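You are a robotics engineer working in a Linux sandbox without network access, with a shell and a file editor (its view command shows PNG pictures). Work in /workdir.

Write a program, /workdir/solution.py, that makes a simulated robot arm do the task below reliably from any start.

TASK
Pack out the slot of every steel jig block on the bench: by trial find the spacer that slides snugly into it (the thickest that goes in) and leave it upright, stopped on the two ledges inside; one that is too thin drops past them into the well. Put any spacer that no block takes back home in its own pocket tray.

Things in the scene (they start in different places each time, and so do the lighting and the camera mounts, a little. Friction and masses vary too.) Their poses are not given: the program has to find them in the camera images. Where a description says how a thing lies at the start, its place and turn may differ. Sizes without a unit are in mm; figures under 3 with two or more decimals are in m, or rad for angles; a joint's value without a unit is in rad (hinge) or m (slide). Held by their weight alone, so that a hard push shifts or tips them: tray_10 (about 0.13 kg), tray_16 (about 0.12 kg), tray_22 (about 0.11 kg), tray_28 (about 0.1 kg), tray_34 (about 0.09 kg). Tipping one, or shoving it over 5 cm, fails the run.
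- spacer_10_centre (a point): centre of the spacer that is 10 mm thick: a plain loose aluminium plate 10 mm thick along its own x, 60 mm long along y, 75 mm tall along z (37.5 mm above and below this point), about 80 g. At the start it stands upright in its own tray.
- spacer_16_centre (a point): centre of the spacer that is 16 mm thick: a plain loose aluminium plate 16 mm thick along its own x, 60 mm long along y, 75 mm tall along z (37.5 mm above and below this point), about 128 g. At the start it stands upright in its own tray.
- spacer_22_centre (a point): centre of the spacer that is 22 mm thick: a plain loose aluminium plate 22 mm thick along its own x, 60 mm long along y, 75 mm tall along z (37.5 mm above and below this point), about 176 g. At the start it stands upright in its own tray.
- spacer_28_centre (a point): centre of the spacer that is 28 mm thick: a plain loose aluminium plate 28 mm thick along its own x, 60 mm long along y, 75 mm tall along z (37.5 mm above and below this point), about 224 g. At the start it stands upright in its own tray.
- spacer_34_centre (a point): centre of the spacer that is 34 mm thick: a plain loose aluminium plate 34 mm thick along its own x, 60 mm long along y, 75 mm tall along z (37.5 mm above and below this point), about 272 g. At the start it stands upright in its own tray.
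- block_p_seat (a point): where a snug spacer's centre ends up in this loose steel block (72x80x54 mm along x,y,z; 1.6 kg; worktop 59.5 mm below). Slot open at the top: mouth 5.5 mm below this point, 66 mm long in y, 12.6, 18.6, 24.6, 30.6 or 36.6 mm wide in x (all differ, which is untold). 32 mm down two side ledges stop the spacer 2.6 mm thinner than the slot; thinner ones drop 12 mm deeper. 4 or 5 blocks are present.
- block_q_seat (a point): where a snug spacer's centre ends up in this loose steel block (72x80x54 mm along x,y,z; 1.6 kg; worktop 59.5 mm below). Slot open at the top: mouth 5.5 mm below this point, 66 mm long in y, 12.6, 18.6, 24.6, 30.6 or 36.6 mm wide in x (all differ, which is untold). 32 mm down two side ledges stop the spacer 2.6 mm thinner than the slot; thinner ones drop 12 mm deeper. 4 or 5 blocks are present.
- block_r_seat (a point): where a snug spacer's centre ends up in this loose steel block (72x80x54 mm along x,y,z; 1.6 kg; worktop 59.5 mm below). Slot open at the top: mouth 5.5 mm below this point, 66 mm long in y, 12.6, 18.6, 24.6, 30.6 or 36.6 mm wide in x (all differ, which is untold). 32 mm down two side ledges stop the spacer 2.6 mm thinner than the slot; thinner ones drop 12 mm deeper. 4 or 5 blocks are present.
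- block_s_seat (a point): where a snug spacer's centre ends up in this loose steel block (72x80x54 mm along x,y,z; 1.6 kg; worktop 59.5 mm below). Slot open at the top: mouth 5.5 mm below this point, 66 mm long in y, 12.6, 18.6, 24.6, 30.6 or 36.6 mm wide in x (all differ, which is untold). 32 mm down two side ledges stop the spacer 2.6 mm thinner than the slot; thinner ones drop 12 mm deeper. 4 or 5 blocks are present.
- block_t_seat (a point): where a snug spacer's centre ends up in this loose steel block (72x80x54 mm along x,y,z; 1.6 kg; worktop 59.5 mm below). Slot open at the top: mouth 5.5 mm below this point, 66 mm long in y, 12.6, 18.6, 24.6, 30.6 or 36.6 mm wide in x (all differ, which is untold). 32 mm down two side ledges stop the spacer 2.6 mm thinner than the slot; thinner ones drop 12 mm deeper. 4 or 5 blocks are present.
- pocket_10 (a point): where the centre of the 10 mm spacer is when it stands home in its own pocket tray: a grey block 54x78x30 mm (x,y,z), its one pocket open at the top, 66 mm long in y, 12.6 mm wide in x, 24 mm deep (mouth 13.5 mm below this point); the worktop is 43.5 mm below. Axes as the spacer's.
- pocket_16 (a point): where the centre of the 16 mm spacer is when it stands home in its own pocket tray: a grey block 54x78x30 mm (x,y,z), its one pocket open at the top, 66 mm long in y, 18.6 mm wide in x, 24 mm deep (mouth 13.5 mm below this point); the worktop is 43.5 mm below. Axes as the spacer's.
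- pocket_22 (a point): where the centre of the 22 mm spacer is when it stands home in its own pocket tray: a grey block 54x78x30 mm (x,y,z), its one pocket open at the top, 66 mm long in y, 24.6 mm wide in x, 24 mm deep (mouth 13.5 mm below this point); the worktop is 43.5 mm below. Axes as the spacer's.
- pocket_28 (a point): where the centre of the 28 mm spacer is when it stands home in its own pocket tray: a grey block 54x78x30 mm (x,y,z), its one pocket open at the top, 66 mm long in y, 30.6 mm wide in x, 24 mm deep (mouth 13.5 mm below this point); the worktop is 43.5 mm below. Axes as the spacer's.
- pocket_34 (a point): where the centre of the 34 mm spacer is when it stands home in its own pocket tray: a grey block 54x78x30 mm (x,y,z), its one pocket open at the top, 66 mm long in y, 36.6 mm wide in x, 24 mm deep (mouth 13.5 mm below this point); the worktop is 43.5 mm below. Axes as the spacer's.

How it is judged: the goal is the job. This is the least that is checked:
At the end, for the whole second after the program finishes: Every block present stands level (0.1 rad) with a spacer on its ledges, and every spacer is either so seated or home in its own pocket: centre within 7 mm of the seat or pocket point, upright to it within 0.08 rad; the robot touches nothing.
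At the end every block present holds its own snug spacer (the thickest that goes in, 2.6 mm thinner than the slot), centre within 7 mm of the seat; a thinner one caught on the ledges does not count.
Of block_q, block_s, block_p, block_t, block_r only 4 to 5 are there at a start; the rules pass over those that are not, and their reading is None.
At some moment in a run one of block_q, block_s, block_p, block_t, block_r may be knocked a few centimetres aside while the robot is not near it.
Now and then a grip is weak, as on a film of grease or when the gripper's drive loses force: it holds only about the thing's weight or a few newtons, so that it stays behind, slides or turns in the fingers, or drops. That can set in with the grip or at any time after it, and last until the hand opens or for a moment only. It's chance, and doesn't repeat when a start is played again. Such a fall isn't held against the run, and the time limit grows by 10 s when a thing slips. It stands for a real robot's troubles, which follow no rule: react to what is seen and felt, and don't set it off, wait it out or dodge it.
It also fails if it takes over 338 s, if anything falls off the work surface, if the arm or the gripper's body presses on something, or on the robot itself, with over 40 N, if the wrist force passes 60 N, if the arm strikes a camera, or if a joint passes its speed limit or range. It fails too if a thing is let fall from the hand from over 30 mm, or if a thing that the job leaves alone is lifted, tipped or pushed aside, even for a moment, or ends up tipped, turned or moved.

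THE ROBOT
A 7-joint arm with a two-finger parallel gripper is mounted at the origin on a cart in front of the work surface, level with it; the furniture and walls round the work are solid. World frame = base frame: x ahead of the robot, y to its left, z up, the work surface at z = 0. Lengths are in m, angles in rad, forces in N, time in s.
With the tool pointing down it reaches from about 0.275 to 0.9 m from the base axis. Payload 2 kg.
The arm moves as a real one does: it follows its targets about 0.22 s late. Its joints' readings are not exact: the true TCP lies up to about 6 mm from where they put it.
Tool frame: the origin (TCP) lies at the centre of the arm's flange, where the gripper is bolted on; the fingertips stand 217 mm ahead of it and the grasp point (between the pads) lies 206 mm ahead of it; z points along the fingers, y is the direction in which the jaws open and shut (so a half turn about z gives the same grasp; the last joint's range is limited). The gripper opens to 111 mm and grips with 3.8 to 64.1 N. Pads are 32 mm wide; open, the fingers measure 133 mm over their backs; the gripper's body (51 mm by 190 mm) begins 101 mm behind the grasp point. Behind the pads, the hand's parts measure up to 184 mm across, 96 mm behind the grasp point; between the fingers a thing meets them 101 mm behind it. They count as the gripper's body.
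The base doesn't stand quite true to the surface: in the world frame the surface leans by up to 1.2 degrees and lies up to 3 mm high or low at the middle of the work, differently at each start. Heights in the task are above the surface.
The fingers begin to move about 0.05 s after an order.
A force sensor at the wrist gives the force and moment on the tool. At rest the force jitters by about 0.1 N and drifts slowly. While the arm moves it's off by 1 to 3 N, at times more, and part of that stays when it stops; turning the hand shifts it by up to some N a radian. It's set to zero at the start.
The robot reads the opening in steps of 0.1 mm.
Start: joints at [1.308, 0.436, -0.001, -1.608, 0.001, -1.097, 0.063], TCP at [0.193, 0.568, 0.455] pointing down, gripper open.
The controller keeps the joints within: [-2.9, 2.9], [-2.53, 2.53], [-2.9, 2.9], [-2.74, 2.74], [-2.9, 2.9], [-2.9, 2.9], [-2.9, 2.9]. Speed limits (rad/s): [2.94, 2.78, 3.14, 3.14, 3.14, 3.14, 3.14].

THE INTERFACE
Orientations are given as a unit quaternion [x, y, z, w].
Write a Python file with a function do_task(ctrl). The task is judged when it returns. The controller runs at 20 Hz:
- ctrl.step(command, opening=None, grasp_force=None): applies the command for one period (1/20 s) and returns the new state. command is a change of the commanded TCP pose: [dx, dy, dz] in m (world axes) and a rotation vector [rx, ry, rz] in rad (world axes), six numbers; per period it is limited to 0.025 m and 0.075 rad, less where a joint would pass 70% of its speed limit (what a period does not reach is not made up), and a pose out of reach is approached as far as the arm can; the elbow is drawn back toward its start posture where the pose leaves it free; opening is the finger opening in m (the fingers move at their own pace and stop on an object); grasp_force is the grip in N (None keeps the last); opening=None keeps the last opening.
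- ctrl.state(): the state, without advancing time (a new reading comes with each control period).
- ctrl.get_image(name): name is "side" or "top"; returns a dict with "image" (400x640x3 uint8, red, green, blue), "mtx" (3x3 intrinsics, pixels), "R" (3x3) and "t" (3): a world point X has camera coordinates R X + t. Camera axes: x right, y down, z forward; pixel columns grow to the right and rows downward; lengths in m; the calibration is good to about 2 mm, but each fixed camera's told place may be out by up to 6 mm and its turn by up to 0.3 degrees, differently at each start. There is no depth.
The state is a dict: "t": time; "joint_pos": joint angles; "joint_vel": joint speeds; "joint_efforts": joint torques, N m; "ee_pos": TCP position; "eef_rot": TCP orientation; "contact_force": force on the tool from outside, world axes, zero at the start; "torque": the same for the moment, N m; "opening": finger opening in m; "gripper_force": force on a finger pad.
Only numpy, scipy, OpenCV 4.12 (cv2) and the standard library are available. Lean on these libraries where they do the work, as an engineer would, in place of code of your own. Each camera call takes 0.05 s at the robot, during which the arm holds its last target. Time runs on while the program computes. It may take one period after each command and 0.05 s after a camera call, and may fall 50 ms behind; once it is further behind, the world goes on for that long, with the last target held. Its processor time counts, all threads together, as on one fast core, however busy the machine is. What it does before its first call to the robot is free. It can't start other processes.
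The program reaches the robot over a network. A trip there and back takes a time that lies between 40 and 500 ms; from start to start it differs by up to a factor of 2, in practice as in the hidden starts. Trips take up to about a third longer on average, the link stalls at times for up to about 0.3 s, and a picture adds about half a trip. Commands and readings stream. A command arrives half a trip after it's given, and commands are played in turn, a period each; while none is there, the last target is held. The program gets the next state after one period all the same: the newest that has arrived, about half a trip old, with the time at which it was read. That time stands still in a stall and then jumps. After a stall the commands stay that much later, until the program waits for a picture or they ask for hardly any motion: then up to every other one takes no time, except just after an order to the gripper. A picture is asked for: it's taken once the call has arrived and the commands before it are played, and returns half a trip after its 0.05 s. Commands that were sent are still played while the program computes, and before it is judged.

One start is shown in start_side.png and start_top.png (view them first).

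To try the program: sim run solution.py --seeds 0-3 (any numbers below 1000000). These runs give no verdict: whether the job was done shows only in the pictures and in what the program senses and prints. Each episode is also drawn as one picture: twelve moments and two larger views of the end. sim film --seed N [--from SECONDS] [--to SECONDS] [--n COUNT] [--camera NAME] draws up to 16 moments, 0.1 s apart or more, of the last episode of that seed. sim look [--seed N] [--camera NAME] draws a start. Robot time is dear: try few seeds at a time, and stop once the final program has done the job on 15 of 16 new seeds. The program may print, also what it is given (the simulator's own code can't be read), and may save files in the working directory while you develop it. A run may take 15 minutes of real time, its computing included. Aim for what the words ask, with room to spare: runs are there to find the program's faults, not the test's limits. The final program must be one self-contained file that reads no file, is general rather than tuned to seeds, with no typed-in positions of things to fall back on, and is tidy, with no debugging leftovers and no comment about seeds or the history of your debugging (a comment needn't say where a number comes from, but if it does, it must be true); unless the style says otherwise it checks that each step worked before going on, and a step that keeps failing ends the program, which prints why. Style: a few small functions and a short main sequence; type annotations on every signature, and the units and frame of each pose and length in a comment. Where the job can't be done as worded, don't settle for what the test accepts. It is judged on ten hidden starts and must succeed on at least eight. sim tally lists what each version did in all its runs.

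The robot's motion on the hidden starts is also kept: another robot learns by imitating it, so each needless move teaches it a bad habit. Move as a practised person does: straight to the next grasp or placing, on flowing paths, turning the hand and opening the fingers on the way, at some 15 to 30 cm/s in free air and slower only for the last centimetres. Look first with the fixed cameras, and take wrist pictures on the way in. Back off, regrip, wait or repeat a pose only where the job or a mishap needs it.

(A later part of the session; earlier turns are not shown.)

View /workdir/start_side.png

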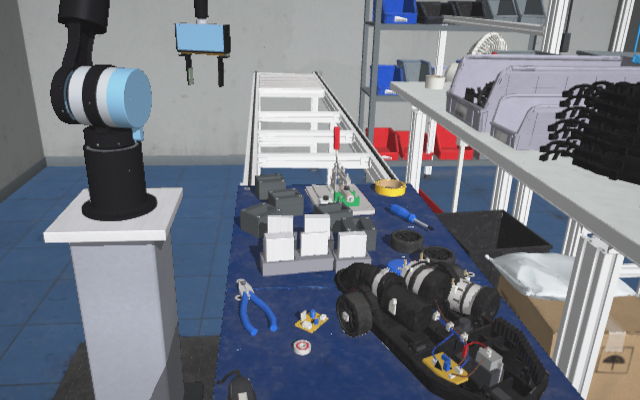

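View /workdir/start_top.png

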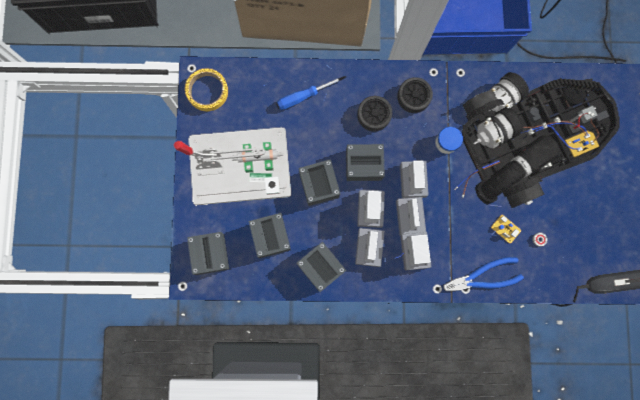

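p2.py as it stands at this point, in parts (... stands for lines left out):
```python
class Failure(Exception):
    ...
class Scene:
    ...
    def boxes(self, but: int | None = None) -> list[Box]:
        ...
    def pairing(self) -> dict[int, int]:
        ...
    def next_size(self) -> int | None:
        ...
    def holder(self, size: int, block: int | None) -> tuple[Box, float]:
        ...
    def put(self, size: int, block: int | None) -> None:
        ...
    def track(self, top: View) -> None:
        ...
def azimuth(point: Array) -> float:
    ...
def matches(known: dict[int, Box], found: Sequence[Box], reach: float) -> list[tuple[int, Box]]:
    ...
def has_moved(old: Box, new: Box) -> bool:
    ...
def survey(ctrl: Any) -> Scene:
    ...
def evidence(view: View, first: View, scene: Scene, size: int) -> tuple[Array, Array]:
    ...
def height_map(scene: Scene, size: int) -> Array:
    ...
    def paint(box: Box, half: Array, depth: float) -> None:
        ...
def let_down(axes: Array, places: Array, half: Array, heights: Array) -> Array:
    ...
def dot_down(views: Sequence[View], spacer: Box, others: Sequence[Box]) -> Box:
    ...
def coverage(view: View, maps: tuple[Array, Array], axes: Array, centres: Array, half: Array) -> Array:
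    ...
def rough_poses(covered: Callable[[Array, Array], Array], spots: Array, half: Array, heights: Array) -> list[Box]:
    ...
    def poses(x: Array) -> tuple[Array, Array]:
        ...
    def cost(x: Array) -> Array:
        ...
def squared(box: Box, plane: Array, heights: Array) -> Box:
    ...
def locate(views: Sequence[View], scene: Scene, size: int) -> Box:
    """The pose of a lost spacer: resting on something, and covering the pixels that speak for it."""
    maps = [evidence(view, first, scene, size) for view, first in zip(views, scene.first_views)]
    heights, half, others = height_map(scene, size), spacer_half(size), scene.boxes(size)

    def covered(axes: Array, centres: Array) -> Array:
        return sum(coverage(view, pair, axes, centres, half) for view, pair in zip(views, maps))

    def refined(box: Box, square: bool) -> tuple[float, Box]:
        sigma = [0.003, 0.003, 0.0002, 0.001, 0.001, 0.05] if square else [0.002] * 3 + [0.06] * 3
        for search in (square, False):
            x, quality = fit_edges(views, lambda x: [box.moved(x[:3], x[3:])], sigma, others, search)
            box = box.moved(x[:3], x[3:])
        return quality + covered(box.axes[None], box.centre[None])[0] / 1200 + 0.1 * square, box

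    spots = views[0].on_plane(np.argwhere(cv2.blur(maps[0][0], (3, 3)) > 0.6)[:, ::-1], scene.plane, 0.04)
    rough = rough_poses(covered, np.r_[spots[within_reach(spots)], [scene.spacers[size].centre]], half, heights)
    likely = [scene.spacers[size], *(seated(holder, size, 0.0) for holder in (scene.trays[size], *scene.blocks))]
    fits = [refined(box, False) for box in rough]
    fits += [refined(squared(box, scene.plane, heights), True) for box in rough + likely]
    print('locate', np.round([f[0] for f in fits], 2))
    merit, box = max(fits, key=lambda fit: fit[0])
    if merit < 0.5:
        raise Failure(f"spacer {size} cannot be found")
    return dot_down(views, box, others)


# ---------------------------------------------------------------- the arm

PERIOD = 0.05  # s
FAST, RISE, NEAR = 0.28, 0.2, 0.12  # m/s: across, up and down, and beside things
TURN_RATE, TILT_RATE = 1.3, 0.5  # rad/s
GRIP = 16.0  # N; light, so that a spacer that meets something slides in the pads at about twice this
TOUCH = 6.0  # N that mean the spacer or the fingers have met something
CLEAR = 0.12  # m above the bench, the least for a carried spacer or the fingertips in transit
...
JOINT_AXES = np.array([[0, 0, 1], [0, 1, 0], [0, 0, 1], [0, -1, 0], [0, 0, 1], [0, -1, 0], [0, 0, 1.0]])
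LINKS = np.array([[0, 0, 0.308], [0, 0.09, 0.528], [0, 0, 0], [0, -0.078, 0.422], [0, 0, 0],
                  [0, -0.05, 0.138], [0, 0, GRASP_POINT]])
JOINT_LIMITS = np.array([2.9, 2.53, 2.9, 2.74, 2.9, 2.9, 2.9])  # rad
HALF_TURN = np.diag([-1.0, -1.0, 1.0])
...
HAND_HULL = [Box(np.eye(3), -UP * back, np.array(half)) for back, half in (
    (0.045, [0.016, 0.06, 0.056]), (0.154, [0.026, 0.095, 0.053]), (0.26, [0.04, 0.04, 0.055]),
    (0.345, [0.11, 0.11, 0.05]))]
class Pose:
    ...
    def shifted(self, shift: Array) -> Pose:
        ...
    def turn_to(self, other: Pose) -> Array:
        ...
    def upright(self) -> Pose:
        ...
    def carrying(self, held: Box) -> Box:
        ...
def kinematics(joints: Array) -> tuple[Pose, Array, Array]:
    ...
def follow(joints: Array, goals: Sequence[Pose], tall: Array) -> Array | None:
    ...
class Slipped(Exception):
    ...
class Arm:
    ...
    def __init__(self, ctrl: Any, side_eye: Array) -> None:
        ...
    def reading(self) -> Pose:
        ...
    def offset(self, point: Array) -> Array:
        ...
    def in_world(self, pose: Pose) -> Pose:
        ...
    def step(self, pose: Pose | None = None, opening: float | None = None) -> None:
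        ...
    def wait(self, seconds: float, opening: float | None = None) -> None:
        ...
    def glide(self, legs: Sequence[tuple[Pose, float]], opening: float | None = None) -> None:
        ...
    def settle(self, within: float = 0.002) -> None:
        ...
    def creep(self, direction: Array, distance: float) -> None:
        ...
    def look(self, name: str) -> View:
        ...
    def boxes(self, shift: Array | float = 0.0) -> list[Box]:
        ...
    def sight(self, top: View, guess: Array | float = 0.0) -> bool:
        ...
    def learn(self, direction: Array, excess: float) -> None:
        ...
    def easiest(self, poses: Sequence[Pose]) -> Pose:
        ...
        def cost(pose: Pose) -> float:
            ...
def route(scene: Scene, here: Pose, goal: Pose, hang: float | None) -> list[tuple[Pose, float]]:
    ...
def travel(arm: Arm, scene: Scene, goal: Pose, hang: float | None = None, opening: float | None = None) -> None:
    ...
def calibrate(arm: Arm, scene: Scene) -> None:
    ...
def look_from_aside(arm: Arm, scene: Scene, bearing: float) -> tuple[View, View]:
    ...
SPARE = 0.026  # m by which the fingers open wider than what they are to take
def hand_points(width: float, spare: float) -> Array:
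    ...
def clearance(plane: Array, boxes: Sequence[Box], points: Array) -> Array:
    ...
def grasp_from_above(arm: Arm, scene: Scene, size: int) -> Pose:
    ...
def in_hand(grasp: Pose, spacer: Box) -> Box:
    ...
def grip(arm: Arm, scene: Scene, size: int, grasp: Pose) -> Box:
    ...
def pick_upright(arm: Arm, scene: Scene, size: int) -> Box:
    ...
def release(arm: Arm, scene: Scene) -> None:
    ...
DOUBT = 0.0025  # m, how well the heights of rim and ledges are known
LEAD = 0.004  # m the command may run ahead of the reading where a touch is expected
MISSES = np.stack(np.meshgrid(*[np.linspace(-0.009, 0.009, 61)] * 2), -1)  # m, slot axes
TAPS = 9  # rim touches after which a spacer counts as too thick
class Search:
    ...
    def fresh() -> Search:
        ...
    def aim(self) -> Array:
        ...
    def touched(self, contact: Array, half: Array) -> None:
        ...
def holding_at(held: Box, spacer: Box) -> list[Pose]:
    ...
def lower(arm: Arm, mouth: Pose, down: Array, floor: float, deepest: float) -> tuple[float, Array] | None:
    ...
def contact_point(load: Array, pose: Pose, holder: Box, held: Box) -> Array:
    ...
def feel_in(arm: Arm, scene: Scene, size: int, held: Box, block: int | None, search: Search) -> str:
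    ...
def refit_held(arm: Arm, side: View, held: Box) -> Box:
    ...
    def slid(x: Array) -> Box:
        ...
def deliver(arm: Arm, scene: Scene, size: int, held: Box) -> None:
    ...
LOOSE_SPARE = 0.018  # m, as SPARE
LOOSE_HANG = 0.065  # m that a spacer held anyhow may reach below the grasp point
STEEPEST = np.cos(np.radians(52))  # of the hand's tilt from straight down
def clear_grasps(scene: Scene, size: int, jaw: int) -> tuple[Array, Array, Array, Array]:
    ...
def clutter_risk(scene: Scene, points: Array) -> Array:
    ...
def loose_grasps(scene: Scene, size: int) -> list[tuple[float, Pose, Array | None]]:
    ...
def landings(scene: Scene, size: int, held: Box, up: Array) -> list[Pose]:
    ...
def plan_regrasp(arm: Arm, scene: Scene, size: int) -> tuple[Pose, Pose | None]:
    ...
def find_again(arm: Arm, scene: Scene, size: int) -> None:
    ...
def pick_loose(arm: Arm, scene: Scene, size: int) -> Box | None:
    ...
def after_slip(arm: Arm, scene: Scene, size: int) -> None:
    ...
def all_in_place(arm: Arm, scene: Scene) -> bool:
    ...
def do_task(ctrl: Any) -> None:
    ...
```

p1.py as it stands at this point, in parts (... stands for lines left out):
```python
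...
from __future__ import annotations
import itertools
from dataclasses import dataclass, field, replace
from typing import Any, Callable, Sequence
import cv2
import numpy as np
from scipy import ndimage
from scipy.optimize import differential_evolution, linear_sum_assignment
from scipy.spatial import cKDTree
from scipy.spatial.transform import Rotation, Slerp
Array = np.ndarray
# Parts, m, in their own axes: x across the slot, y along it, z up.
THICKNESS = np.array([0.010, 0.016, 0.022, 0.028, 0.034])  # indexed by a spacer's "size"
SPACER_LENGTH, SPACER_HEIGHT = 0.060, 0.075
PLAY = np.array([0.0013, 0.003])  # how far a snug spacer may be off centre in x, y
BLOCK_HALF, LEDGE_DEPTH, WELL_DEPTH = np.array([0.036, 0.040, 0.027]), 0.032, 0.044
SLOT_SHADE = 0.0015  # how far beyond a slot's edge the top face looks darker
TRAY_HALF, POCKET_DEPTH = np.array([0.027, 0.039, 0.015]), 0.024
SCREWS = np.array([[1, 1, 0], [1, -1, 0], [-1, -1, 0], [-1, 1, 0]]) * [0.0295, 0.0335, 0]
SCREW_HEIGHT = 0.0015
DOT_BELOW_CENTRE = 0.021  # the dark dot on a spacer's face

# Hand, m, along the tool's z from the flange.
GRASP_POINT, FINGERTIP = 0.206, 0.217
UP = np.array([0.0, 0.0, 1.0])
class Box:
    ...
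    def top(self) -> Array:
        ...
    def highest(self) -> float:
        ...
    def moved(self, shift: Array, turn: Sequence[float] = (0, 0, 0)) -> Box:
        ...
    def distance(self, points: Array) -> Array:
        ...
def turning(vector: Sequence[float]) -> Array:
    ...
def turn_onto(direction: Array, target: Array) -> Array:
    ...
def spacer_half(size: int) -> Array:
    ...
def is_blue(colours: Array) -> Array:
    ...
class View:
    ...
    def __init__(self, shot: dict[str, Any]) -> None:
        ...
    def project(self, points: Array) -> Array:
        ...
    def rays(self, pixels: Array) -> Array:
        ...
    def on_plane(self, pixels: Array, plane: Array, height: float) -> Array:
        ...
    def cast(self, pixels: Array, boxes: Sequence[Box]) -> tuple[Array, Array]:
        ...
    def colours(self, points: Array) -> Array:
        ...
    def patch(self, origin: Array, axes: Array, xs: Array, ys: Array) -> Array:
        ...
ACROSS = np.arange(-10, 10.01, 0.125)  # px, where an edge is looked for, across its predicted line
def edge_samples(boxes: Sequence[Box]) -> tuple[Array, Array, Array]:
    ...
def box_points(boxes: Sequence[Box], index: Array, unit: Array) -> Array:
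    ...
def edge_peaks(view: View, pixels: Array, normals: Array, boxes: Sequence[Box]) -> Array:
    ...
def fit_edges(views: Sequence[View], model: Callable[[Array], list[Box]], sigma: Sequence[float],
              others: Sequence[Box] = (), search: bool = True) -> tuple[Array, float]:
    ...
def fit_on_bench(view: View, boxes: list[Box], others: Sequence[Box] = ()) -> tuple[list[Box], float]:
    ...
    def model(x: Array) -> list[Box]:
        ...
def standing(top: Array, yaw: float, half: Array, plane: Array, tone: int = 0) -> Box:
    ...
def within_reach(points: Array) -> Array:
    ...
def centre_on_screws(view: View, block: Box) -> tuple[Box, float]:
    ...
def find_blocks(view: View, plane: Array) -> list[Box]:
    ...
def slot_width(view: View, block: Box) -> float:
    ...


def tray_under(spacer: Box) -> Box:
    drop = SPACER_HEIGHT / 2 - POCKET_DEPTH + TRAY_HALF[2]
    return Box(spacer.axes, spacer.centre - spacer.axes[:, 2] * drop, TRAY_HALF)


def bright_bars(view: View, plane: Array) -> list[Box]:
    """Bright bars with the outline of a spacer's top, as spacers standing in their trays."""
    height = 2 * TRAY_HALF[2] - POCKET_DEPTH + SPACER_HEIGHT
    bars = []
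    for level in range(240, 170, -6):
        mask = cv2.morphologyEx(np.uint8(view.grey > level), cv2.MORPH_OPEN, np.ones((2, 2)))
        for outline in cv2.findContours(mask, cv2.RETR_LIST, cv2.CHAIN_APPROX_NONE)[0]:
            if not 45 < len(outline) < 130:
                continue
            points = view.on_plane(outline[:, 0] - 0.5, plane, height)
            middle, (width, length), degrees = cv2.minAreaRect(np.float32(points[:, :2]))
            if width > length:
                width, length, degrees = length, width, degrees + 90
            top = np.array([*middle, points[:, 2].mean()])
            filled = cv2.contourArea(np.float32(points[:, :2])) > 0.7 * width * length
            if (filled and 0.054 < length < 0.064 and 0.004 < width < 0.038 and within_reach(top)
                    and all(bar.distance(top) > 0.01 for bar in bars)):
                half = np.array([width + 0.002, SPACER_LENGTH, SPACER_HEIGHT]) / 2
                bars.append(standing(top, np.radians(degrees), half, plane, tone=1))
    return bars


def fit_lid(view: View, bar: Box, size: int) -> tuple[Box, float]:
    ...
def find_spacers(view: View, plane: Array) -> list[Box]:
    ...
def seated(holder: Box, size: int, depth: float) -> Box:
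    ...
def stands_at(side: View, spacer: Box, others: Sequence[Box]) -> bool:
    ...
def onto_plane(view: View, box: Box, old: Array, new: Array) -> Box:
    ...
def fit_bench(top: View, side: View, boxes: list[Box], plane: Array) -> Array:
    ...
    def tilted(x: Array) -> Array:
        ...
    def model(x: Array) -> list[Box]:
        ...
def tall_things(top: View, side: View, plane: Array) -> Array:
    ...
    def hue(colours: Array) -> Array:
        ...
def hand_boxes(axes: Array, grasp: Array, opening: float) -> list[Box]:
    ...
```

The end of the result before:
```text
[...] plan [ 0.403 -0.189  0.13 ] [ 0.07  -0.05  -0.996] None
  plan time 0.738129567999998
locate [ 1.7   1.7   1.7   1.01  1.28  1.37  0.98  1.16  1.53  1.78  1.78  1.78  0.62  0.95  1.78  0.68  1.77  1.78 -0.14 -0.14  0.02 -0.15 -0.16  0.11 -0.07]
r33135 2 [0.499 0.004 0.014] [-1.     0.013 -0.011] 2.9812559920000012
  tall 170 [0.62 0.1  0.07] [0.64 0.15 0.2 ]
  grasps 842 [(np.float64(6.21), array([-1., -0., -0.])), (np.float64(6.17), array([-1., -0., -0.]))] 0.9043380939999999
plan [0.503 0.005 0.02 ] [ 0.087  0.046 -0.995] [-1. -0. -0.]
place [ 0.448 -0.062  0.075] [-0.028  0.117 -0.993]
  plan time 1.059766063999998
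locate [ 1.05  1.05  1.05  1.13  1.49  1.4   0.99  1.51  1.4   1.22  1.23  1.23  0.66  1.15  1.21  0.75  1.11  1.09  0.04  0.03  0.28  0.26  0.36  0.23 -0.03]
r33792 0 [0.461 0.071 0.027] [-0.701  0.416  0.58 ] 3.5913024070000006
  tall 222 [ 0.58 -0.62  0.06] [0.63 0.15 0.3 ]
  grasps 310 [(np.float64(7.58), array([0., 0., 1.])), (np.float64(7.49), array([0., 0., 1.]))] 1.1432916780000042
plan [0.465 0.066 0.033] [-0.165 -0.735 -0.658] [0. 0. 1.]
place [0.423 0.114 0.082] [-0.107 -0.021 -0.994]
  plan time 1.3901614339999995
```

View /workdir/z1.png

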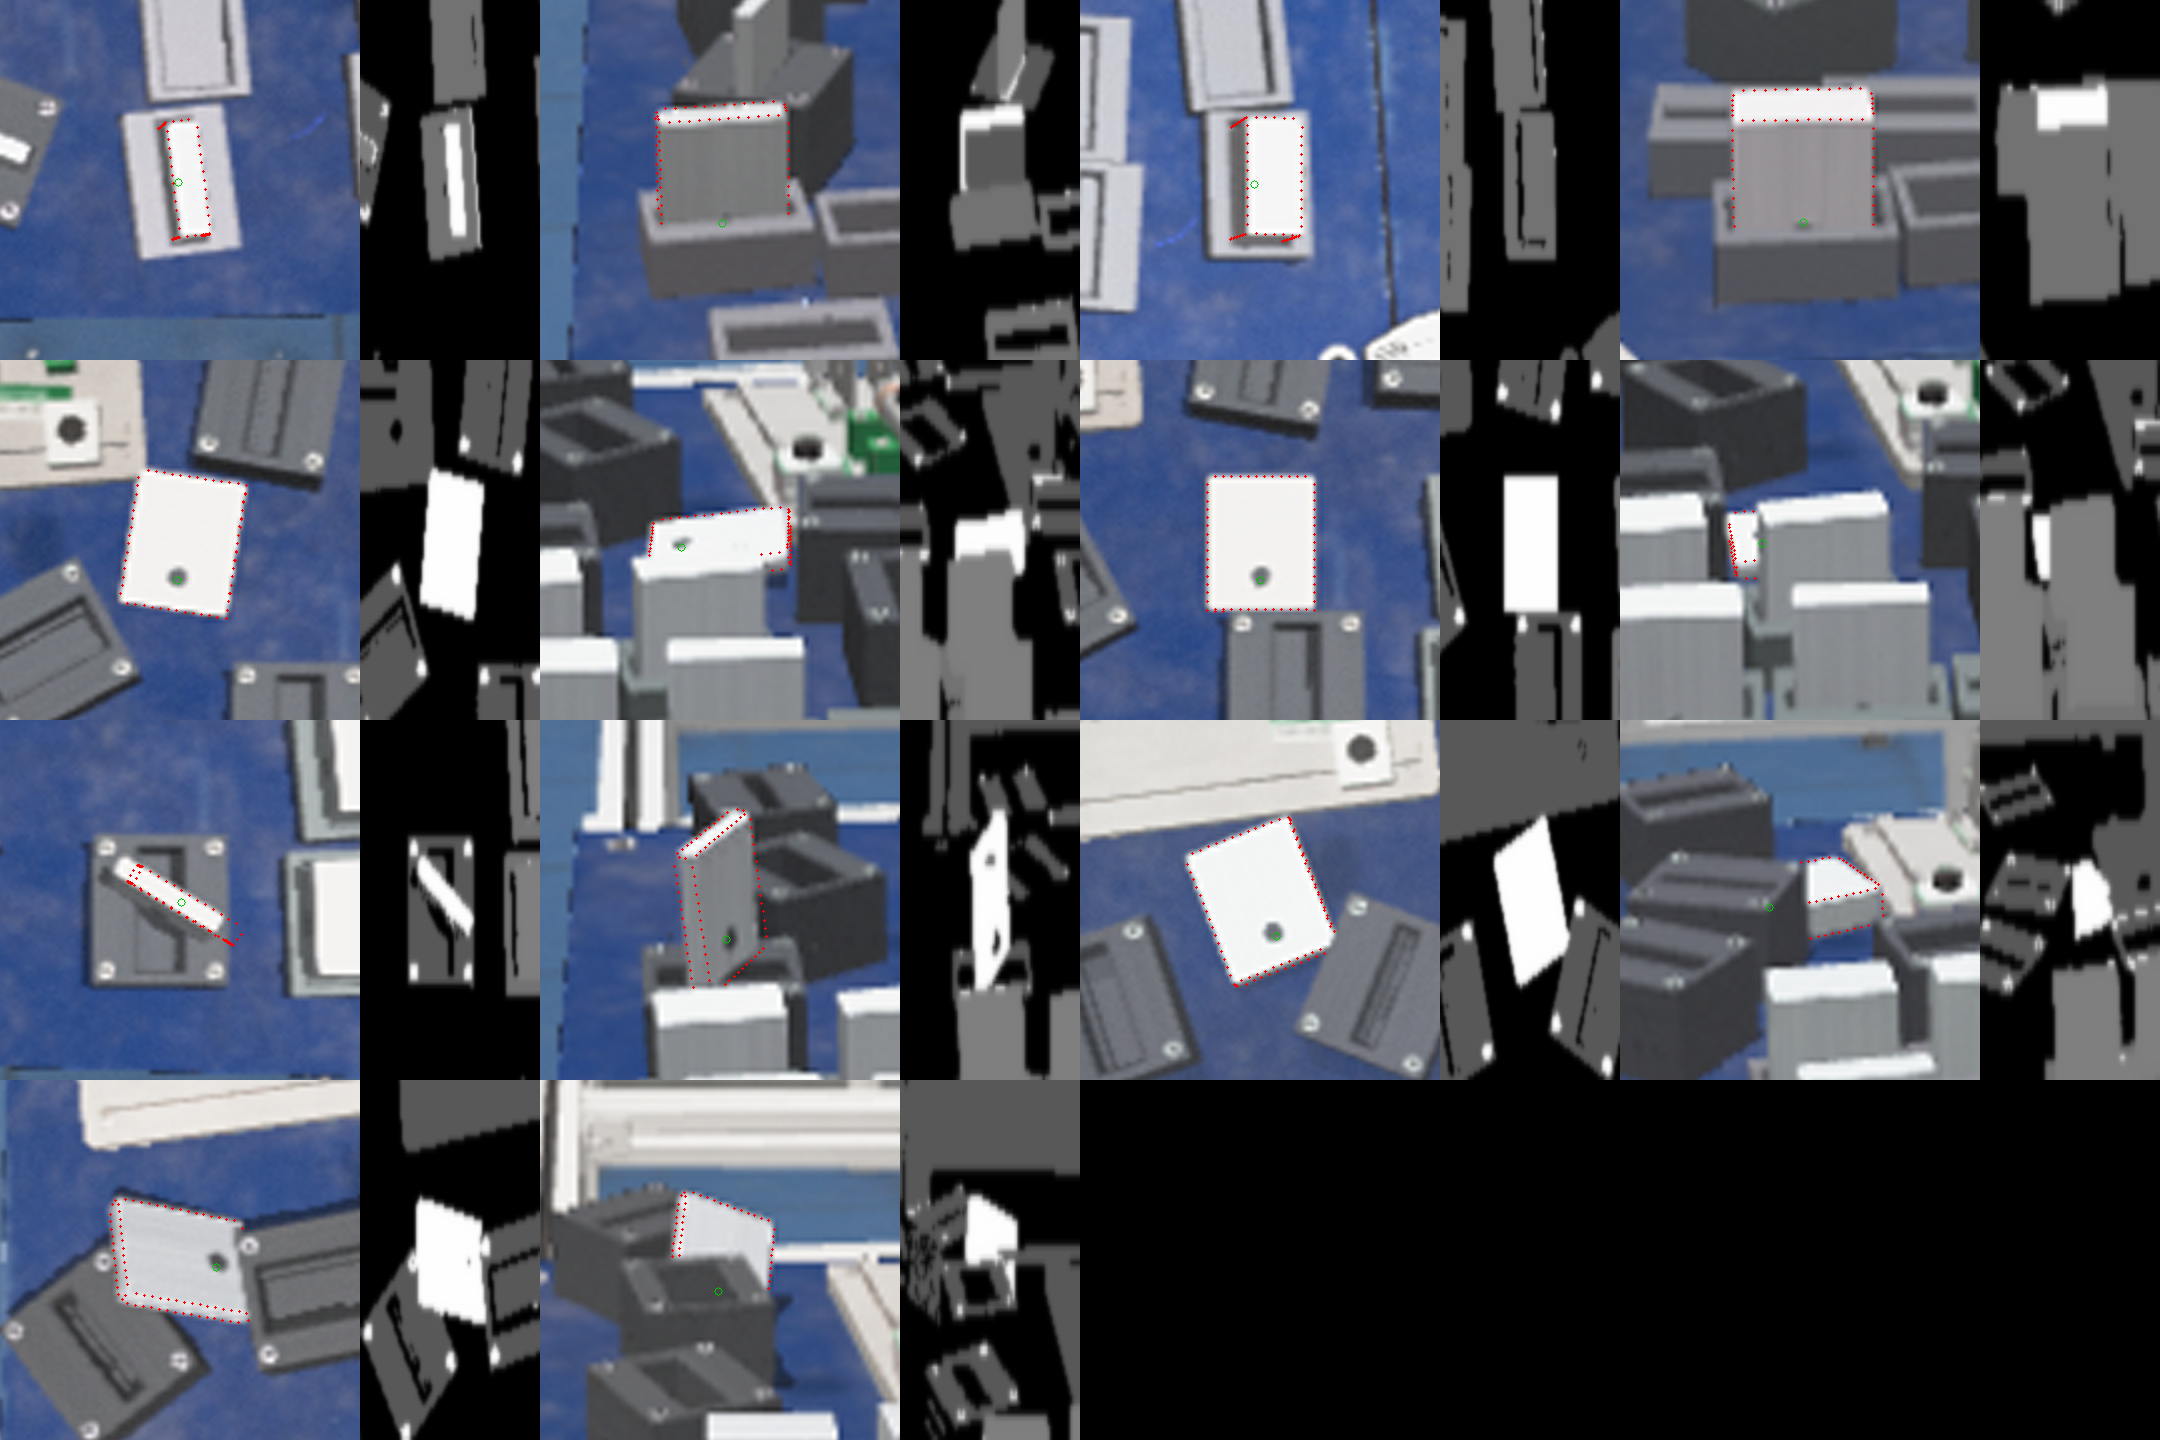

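```bash
cd /workdir && python3 - <<'E'
s=open('p2.py').read()
old=s[s.index("    def refined(box: Box, square"):s.index("    spots = views[0].on_plane(np.argwhere(cv2.blur")]
new='''    def refined(box: Box, square: bool) -> tuple[float, Box]:
        sigma = [0.003, 0.003, 0.0002, 0.001, 0.001, 0.05] if square else [0.002] * 3 + [0.06] * 3
        for search in (square, False):
            x, quality = fit_edges(views, lambda x: [box.moved(x[:3], x[3:])], sigma, others, search)
            box = box.moved(x[:3], x[3:])
        merit = quality + covered(box.axes[None], box.centre[None])[0] / 1200 + 0.15 * square
        if square:  # the top view alone settles its place
            x, _ = fit_edges(views[:1], lambda x: [replace(box, tone=1).moved(x[:3], x[3:])], sigma, others)
            box = box.moved(x[:3], x[3:])
        return merit, box

'''
s=s.replace(old,new)
open('p2.py','w').write(s)
E
OMP_NUM_THREADS=1 python3 replay.py r24677 r24574 r31804 r33780 r33135 r33792 | grep -E '^r[0-9]|plan \['
```

View /workdir/z1.png

```text
r24677 1 [ 0.384 -0.273  0.036] [-0.005 -0.019  1.   ] 3.9426436820000004
plan [ 0.386 -0.273  0.055] [-0.092 -0.015 -0.996] None
r24574 3 [ 0.441 -0.377  0.045] [0.005 0.009 1.   ] 3.011806579000001
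plan [ 0.443 -0.378  0.065] [-0.092  0.01  -0.996] None
r31804 0 [ 0.515 -0.114  0.012] [-0.991 -0.004  0.131] 3.8457848220000006
plan [ 0.512 -0.114  0.021] [ 0.027 -0.008 -1.   ] [-1. -0. -0.]
r33780 0 [ 0.488 -0.161  0.004] [-1.    -0.008  0.016] 3.3491099309999974
plan [ 0.492 -0.161  0.02 ] [-0.616 -0.02  -0.787] [0. 0. 1.]
r33780 0 [ 0.413 -0.173  0.09 ] [-0.017 -0.002  1.   ] 2.5893463200000006
plan [ 0.415 -0.168  0.121] [-0.065 -0.153 -0.986] None
r33135 2 [0.499 0.004 0.014] [-1.     0.013 -0.011] 3.703959445999999
plan [0.501 0.005 0.019] [ 0.105  0.053 -0.993] [-1. -0. -0.]
r33792 0 [0.461 0.071 0.027] [-0.701  0.416  0.58 ] 2.4631270969999974
plan [0.465 0.066 0.033] [-0.165 -0.735 -0.658] [0. 0. 1.]
```

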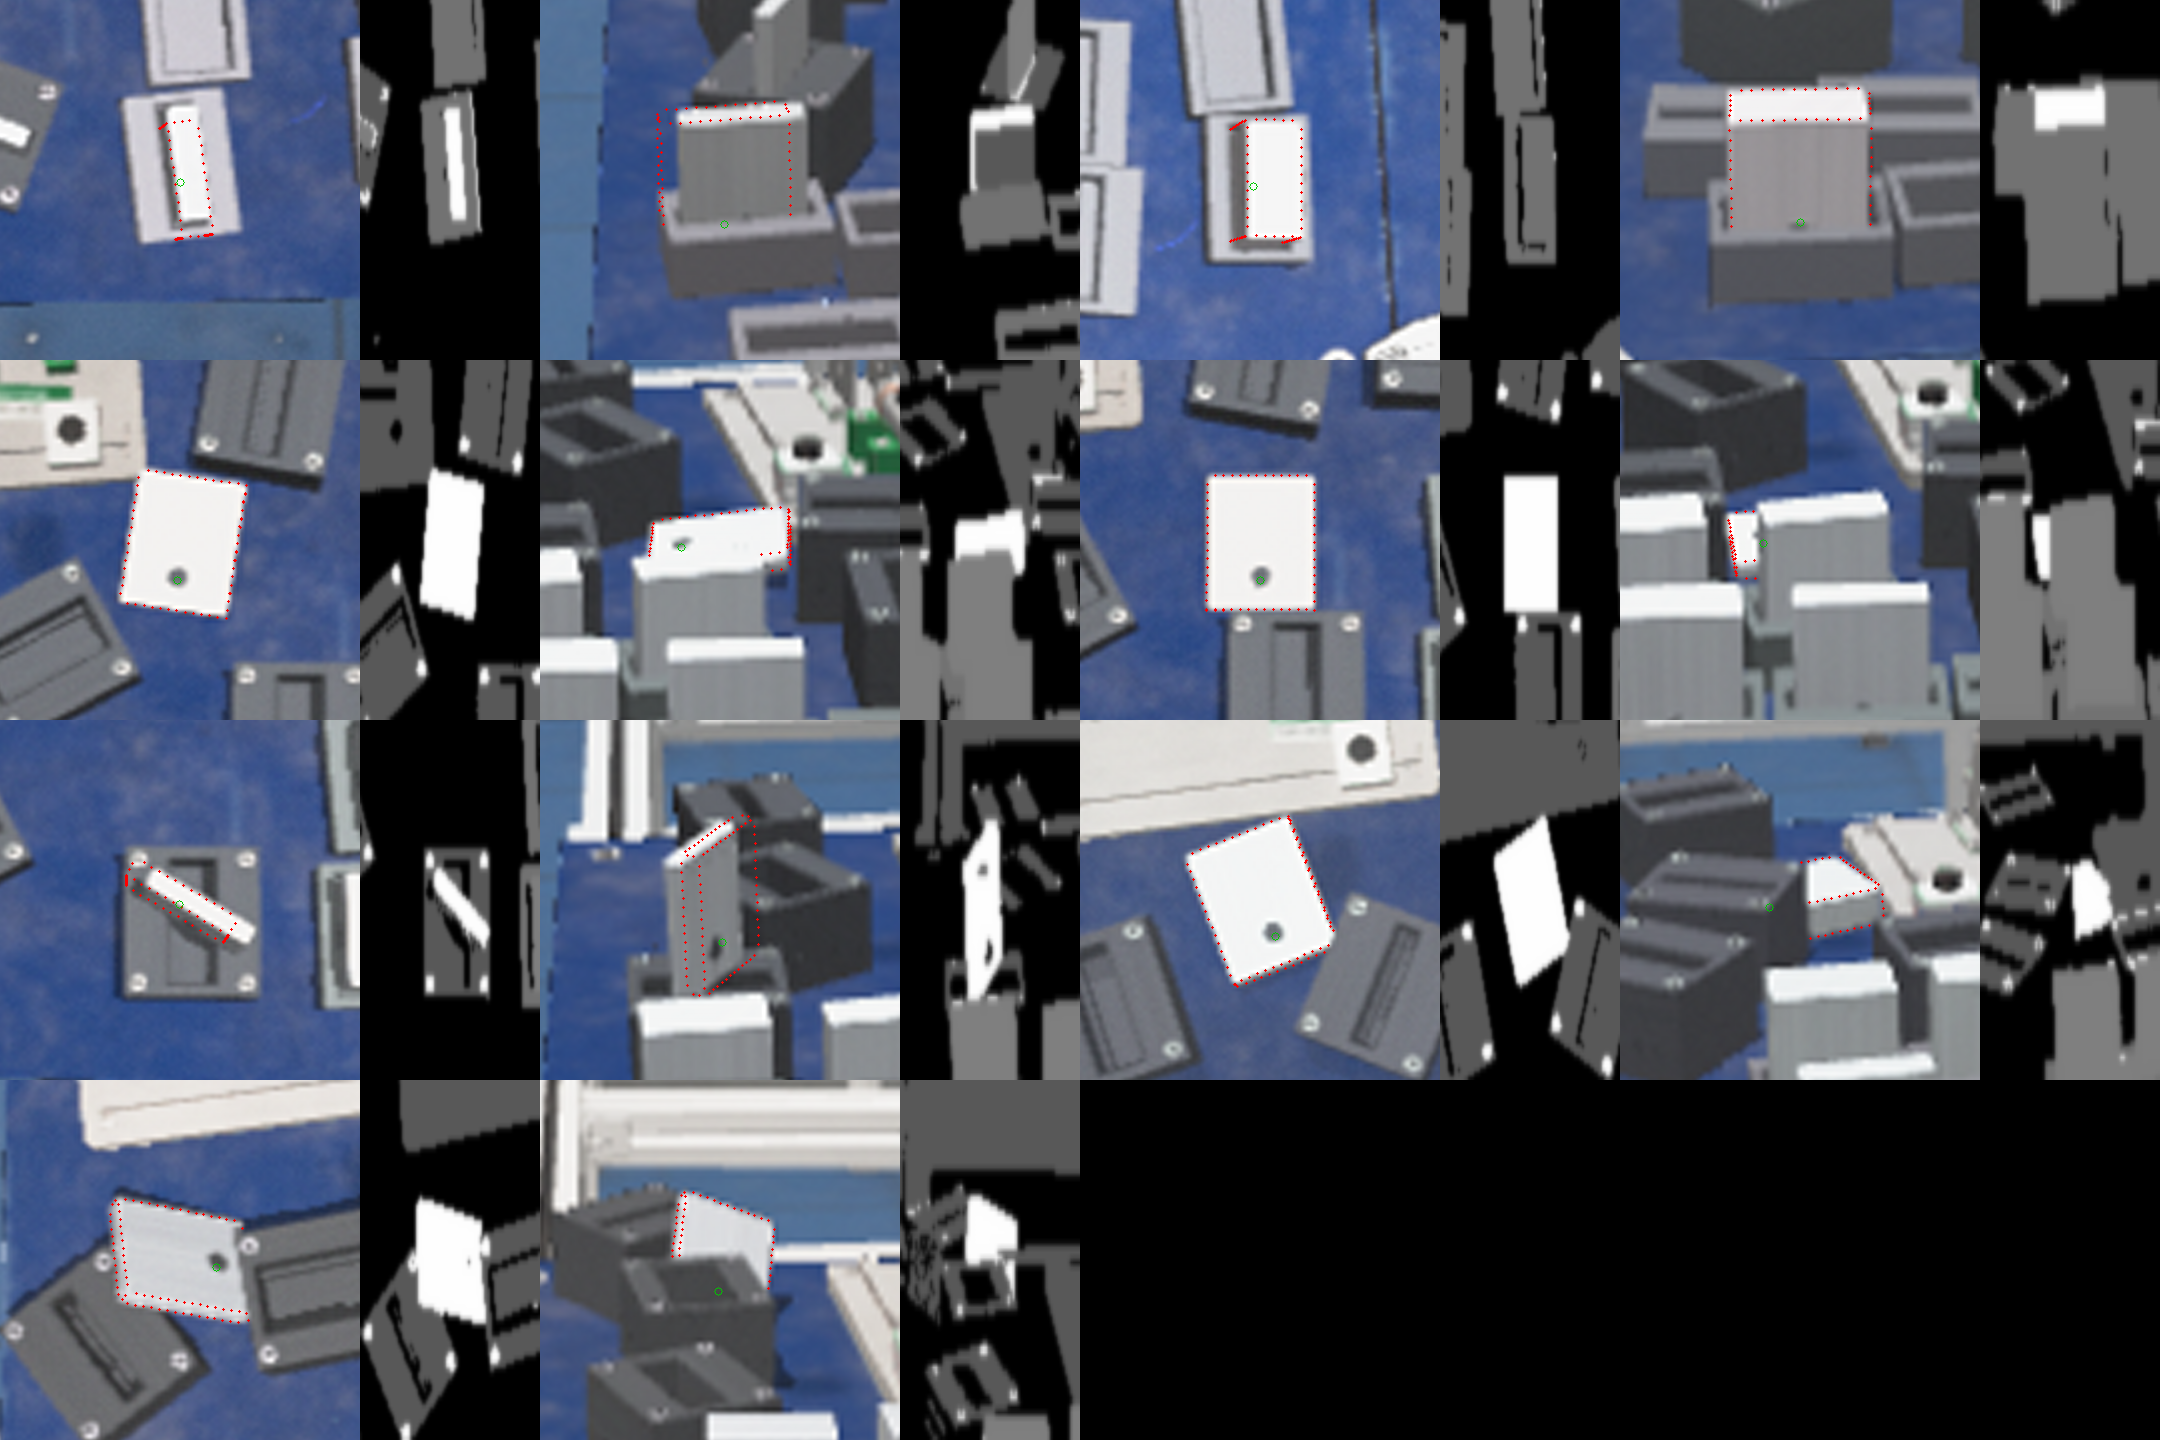

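```bash
cd /workdir && python3 - <<'E'
s=open('p2.py').read()
old=s[s.index("        merit = quality + covered(box.axes[None]"):s.index("    spots = views[0].on_plane(np.argwhere(cv2.blur")]
new='''        return quality + covered(box.axes[None], box.centre[None])[0] / 1200 + 0.15 * square, box

'''
s=s.replace(old,new)
s=s.replace('''        raise Failure(f"spacer {size} cannot be found")
''','''        raise Failure(f"spacer {size} cannot be found")
    if abs(box.axes[2, 2]) > 0.999:  # standing on end: its bright top is the surer guide
        bars = bright_bars(views[0], scene.plane, box.centre[2] + half[2] - scene.plane @ [*box.centre[:2], 1])
        for _, bar in matches({size: box}, bars, 0.012):
            box = fit_lid(views[0], bar, size)[0]
''')
open('p2.py','w').write(s)
s=open('p1.py').read()
s=s.replace('''def bright_bars(view: View, plane: Array) -> list[Box]:
    """Bright bars with the outline of a spacer's top, as spacers standing in their trays."""
    height = 2 * TRAY_HALF[2] - POCKET_DEPTH + SPACER_HEIGHT
''','''def bright_bars(view: View, plane: Array, height: float = HOME_TOP) -> list[Box]:
    """Bright bars with the outline of a spacer's top, as upright spacers reaching `height` m."""
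''')
s=s.replace('''SCREWS = np''','''HOME_TOP = 2 * TRAY_HALF[2] - POCKET_DEPTH + SPACER_HEIGHT  # above the bench, of a spacer in its tray
SCREWS = np''',1)
open('p1.py','w').write(s)
E
OMP_NUM_THREADS=1 python3 replay.py r24677 r24574 r33780  | grep -E '^r[0-9]|plan \['
```

View /workdir/z1.png

```text
r24677 1 [ 0.392 -0.273  0.036] [-0.005 -0.019  1.   ] 3.4318852469999994
plan [ 0.394 -0.272  0.055] [-0.092 -0.015 -0.996] None
r24574 3 [ 0.44  -0.378  0.045] [0.004 0.009 1.   ] 2.57457681
plan [ 0.442 -0.378  0.065] [-0.092  0.01  -0.996] None
r33780 0 [ 0.488 -0.161  0.004] [-1.    -0.008  0.016] 3.3901097999999994
plan [ 0.492 -0.161  0.02 ] [-0.616 -0.022 -0.787] [0. 0. 1.]
r33780 0 [ 0.408 -0.183  0.09 ] [-0.017 -0.001  1.   ] 3.2120443890000008
plan [ 0.41  -0.178  0.121] [-0.066 -0.153 -0.986] None
```

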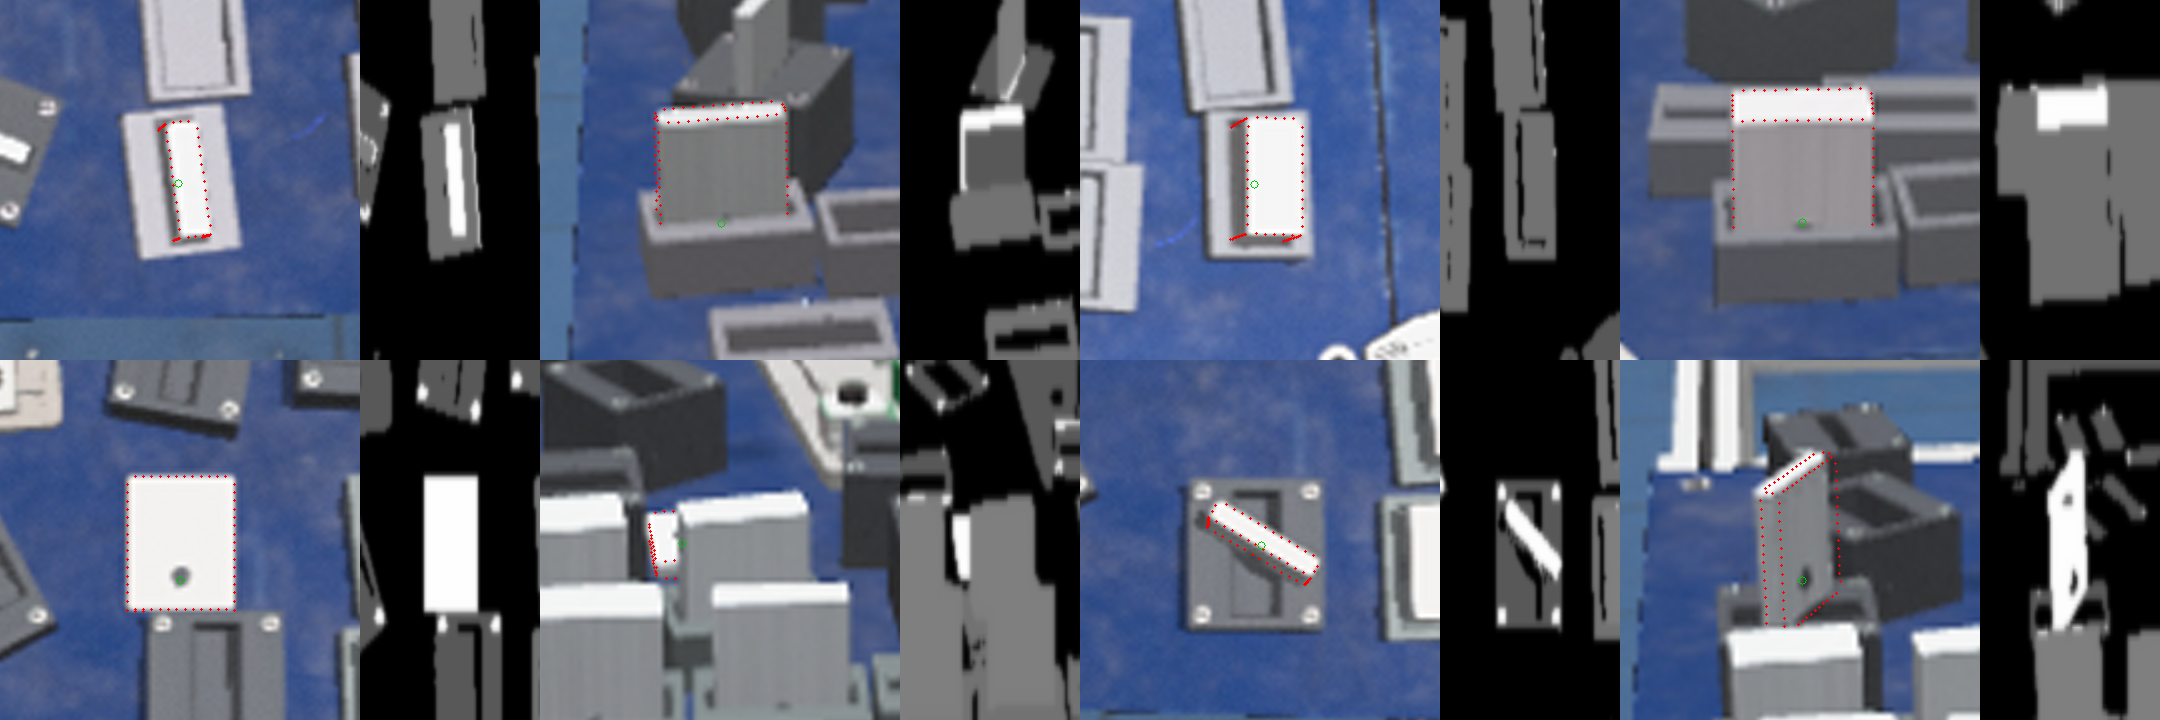

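```bash
cd /workdir && cat p1.py p2.py drop.py wrap.py > dev.py && sim run dev.py --seeds 13-15 | grep -v sight | cut -c1-200
```

```text
seed 13: ran (14.04 s, 2.08 s of it while the program computed)
  peaks (forces smoothed over 0.04 s; joint_speed as a share of its limit): {'wrist_N': 2.7, 'joint_speed': 0.28}
  printed:
    slot widths as seen, mm: [25.6 13.4 19.  33.  37.2]
    DROP at [ 0.4139 -0.3065  0.1759]
    spacer 2 slipped 8.05
    stands [ 1.4518 -2.7978] 0.20974090599522371
    locate [ 0.04  0.1   0.19  0.3   0.31  0.31  0.34  0.34  0.37  0.05  0.11  0.34  0.29  0.28  0.29  0.35  0.34  0.3  -0.08 -0.08  0.08 -0.1  -0.08  0.16 -0.  ]
    stopped: spacer 2 cannot be found
    log data/r37787
seed 14: ran (161.21 s, 20.63 s of it while the program computed)
  peaks (forces smoothed over 0.04 s; joint_speed as a share of its limit): {'wrist_N': 31.93, 'joint_speed': 0.53}
  printed:
    slot widths as seen, mm: [23.8 13.2 35.8 30.2 18.6]
    DROP at [0.4121 0.0512 0.1694]
    spacer 0 slipped 8.4583
    stands [-0.2523  3.1483] 0.05135758899053195
    locate [1.62 1.62 1.62 0.62 1.01 1.41 0.62 1.18 1.37 1.74 1.74 1.73 0.37 1.08 1.73 0.51 1.74 1.72 0.1  0.09 0.33 0.31 0.34 0.26 0.09]
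    plan [0.465  0.0934 0.007 ] [-0.0078  0.0074 -0.9999] [-1. -0. -0.]
    place [0.39   0.1091 0.0603] [-0.0121 -0.0086 -0.9999]
    locate [ 1.79  1.79  1.79  0.85  1.23  1.54  0.92  1.3   1.62  1.84  1.84  1.84  0.65  0.55  1.84  0.69  0.72  1.83  1.83  0.05  0.21  0.72  0.29  0.16 -0.02]
    plan [0.4152 0.117  0.0623] [ 0.0121 -0.0291 -0.9995] [-1. -0. -0.]
    place [0.4147 0.1157 0.0621] [ 0.0125 -0.029  -0.9995]
    locate [ 1.79  1.79  1.79  0.81  1.18  1.63  1.    1.3   1.63  1.85  1.85  1.85  0.66  1.84  1.85  0.68  1.84  1.84  1.84  0.05  0.23  0.68  0.23  0.15 -0.01]
    plan [0.415  0.1154 0.0637] [ 0.0027  0.0453 -0.999 ] [-1. -0. -0.]
    place [0.4147 0.1155 0.0635] [ 0.0026  0.0453 -0.999 ]
    block 3 has moved
    locate [ 1.78  1.78  1.79  0.78  1.2   1.54  0.93  1.34  1.68  1.85  1.85  1.84  0.7   1.86  1.85  0.69  1.85  1.86  1.85  0.05  0.22  0.66  0.25  0.18 -0.01]
    plan [0.4149 0.1155 0.0638] [ 0.0033  0.0454 -0.999 ] [-1. -0. -0.]
    place [0.4147 0.1155 0.0635] [ 0.0027  0.0446 -0.999 ]
    locate [1.79 1.79 1.79 0.84 1.2  1.64 0.93 1.32 1.63 1.85 1.85 1.85 0.65 1.84 1.85 0.69 1.84 1.84 1.84 0.05 0.22 0.67 0.28 0.17 0.01]
    plan [0.4153 0.1132 0.0608] [ 0.0116 -0.0242 -0.9996] [1. 0. 0.]
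    place [0.4152 0.1115 0.0606] [ 0.007   0.0122 -0.9999]
    locate [ 1.78  1.78  1.79  0.78  1.17  1.58  0.98  1.4   1.65  1.83  1.83  1.83  0.7   1.82  1.81  0.69  1.83  1.82  1.82  0.06  0.22  0.72  0.24  0.17 -0.07]
    plan [0.4202 0.0767 0.0596] [-0.0872  0.7386 -0.6685] [0. 0. 1.]
    place [0.4108 0.1037 0.1201] [ 0.2607  0.6091 -0.749 ]
    locate [ 0.54  0.53  0.81  0.73  0.74  0.73  1.06  0.83  1.06  0.67  0.65  1.21  0.8   0.8   0.8   1.21  1.21  1.21  1.22  0.08  0.32  0.58  0.33  0.32 -0.01]
    plan [0.4166 0.1084 0.109 ] [-0.0976  0.038  -0.9945] None
    lower [-0. -0.] (np.float64(0.03206231129584333), array([-5.3132, -0.6618, 30.273 ,  0.4343,  0.6182,  0.0866])) 127.9
    spacer 0, block 1: seated
    lower [-0. -0.] (np.float64(0.03270534396203353), array([-5.5982,  1.7528, 32.9017,  0.2126,  1.3582, -0.0096])) 135.95
    spacer 4, block 2: seated
    lower [-0. -0.] (np.float64(0.032942776662067956), array([-1.3458,  0.8512, 13.6744,  0.2171,  0.5585, -0.0086])) 143.4
    spacer 3, block 3: seated
    lower [-0. -0.] (np.float64(0.031817132395402355), array([-3.5439,  2.9809, 32.5906,  0.5546,  0.8919, -0.012 ])) 150.525
    spacer 2, block 0: seated
    lower [-0. -0.] (np.float64(0.03330535776039942), array([-0.9658,  1.686 , 12.0067,  0.4742,  0.2208,  0.0002])) 157.975
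    spacer 1, block 4: seated
    stands [ 0.1603 -1.2256] 0.5794196925137035
    stands [0.5437 0.4599] 0.7080202768337529
    stands [-0.0157 -0.849 ] 0.7719597219395568
    stands [0.7365 0.1392] 0.6481908006003451
    stands [ 0.014  -1.7781] 0.49444808169823257
    every block is packed
    log data/r39332
seed 15: ran (16.09 s, 3.43 s of it while the program computed)
  peaks (forces smoothed over 0.04 s; joint_speed as a share of its limit): {'wrist_N': 2.96, 'joint_speed': 0.36}
  printed:
    slot widths as seen, mm: [31.6 19.4 12.6 25.2]
    DROP at [ 0.4223 -0.1459  0.1745]
    spacer 0 slipped 8.8583
    stands [ 0.3181 -1.8333] 0.2711467466582653
    locate [ 0.34  0.04  0.07  0.05  0.37 -0.01  0.15  0.36  0.34  0.31  0.15  0.19  0.13  0.36  0.11  0.19  0.23  0.25  0.32  0.32  0.42  0.11  0.27  0.24]
    stopped: spacer 0 cannot be found
    log data/r37855
seed 13 drawn, picture: /workdir/pics/film_32_13.png
seed 14 drawn, picture: /workdir/pics/film_32_14.png
seed 15 drawn, picture: /workdir/pics/film_32_15.png
3 run
```

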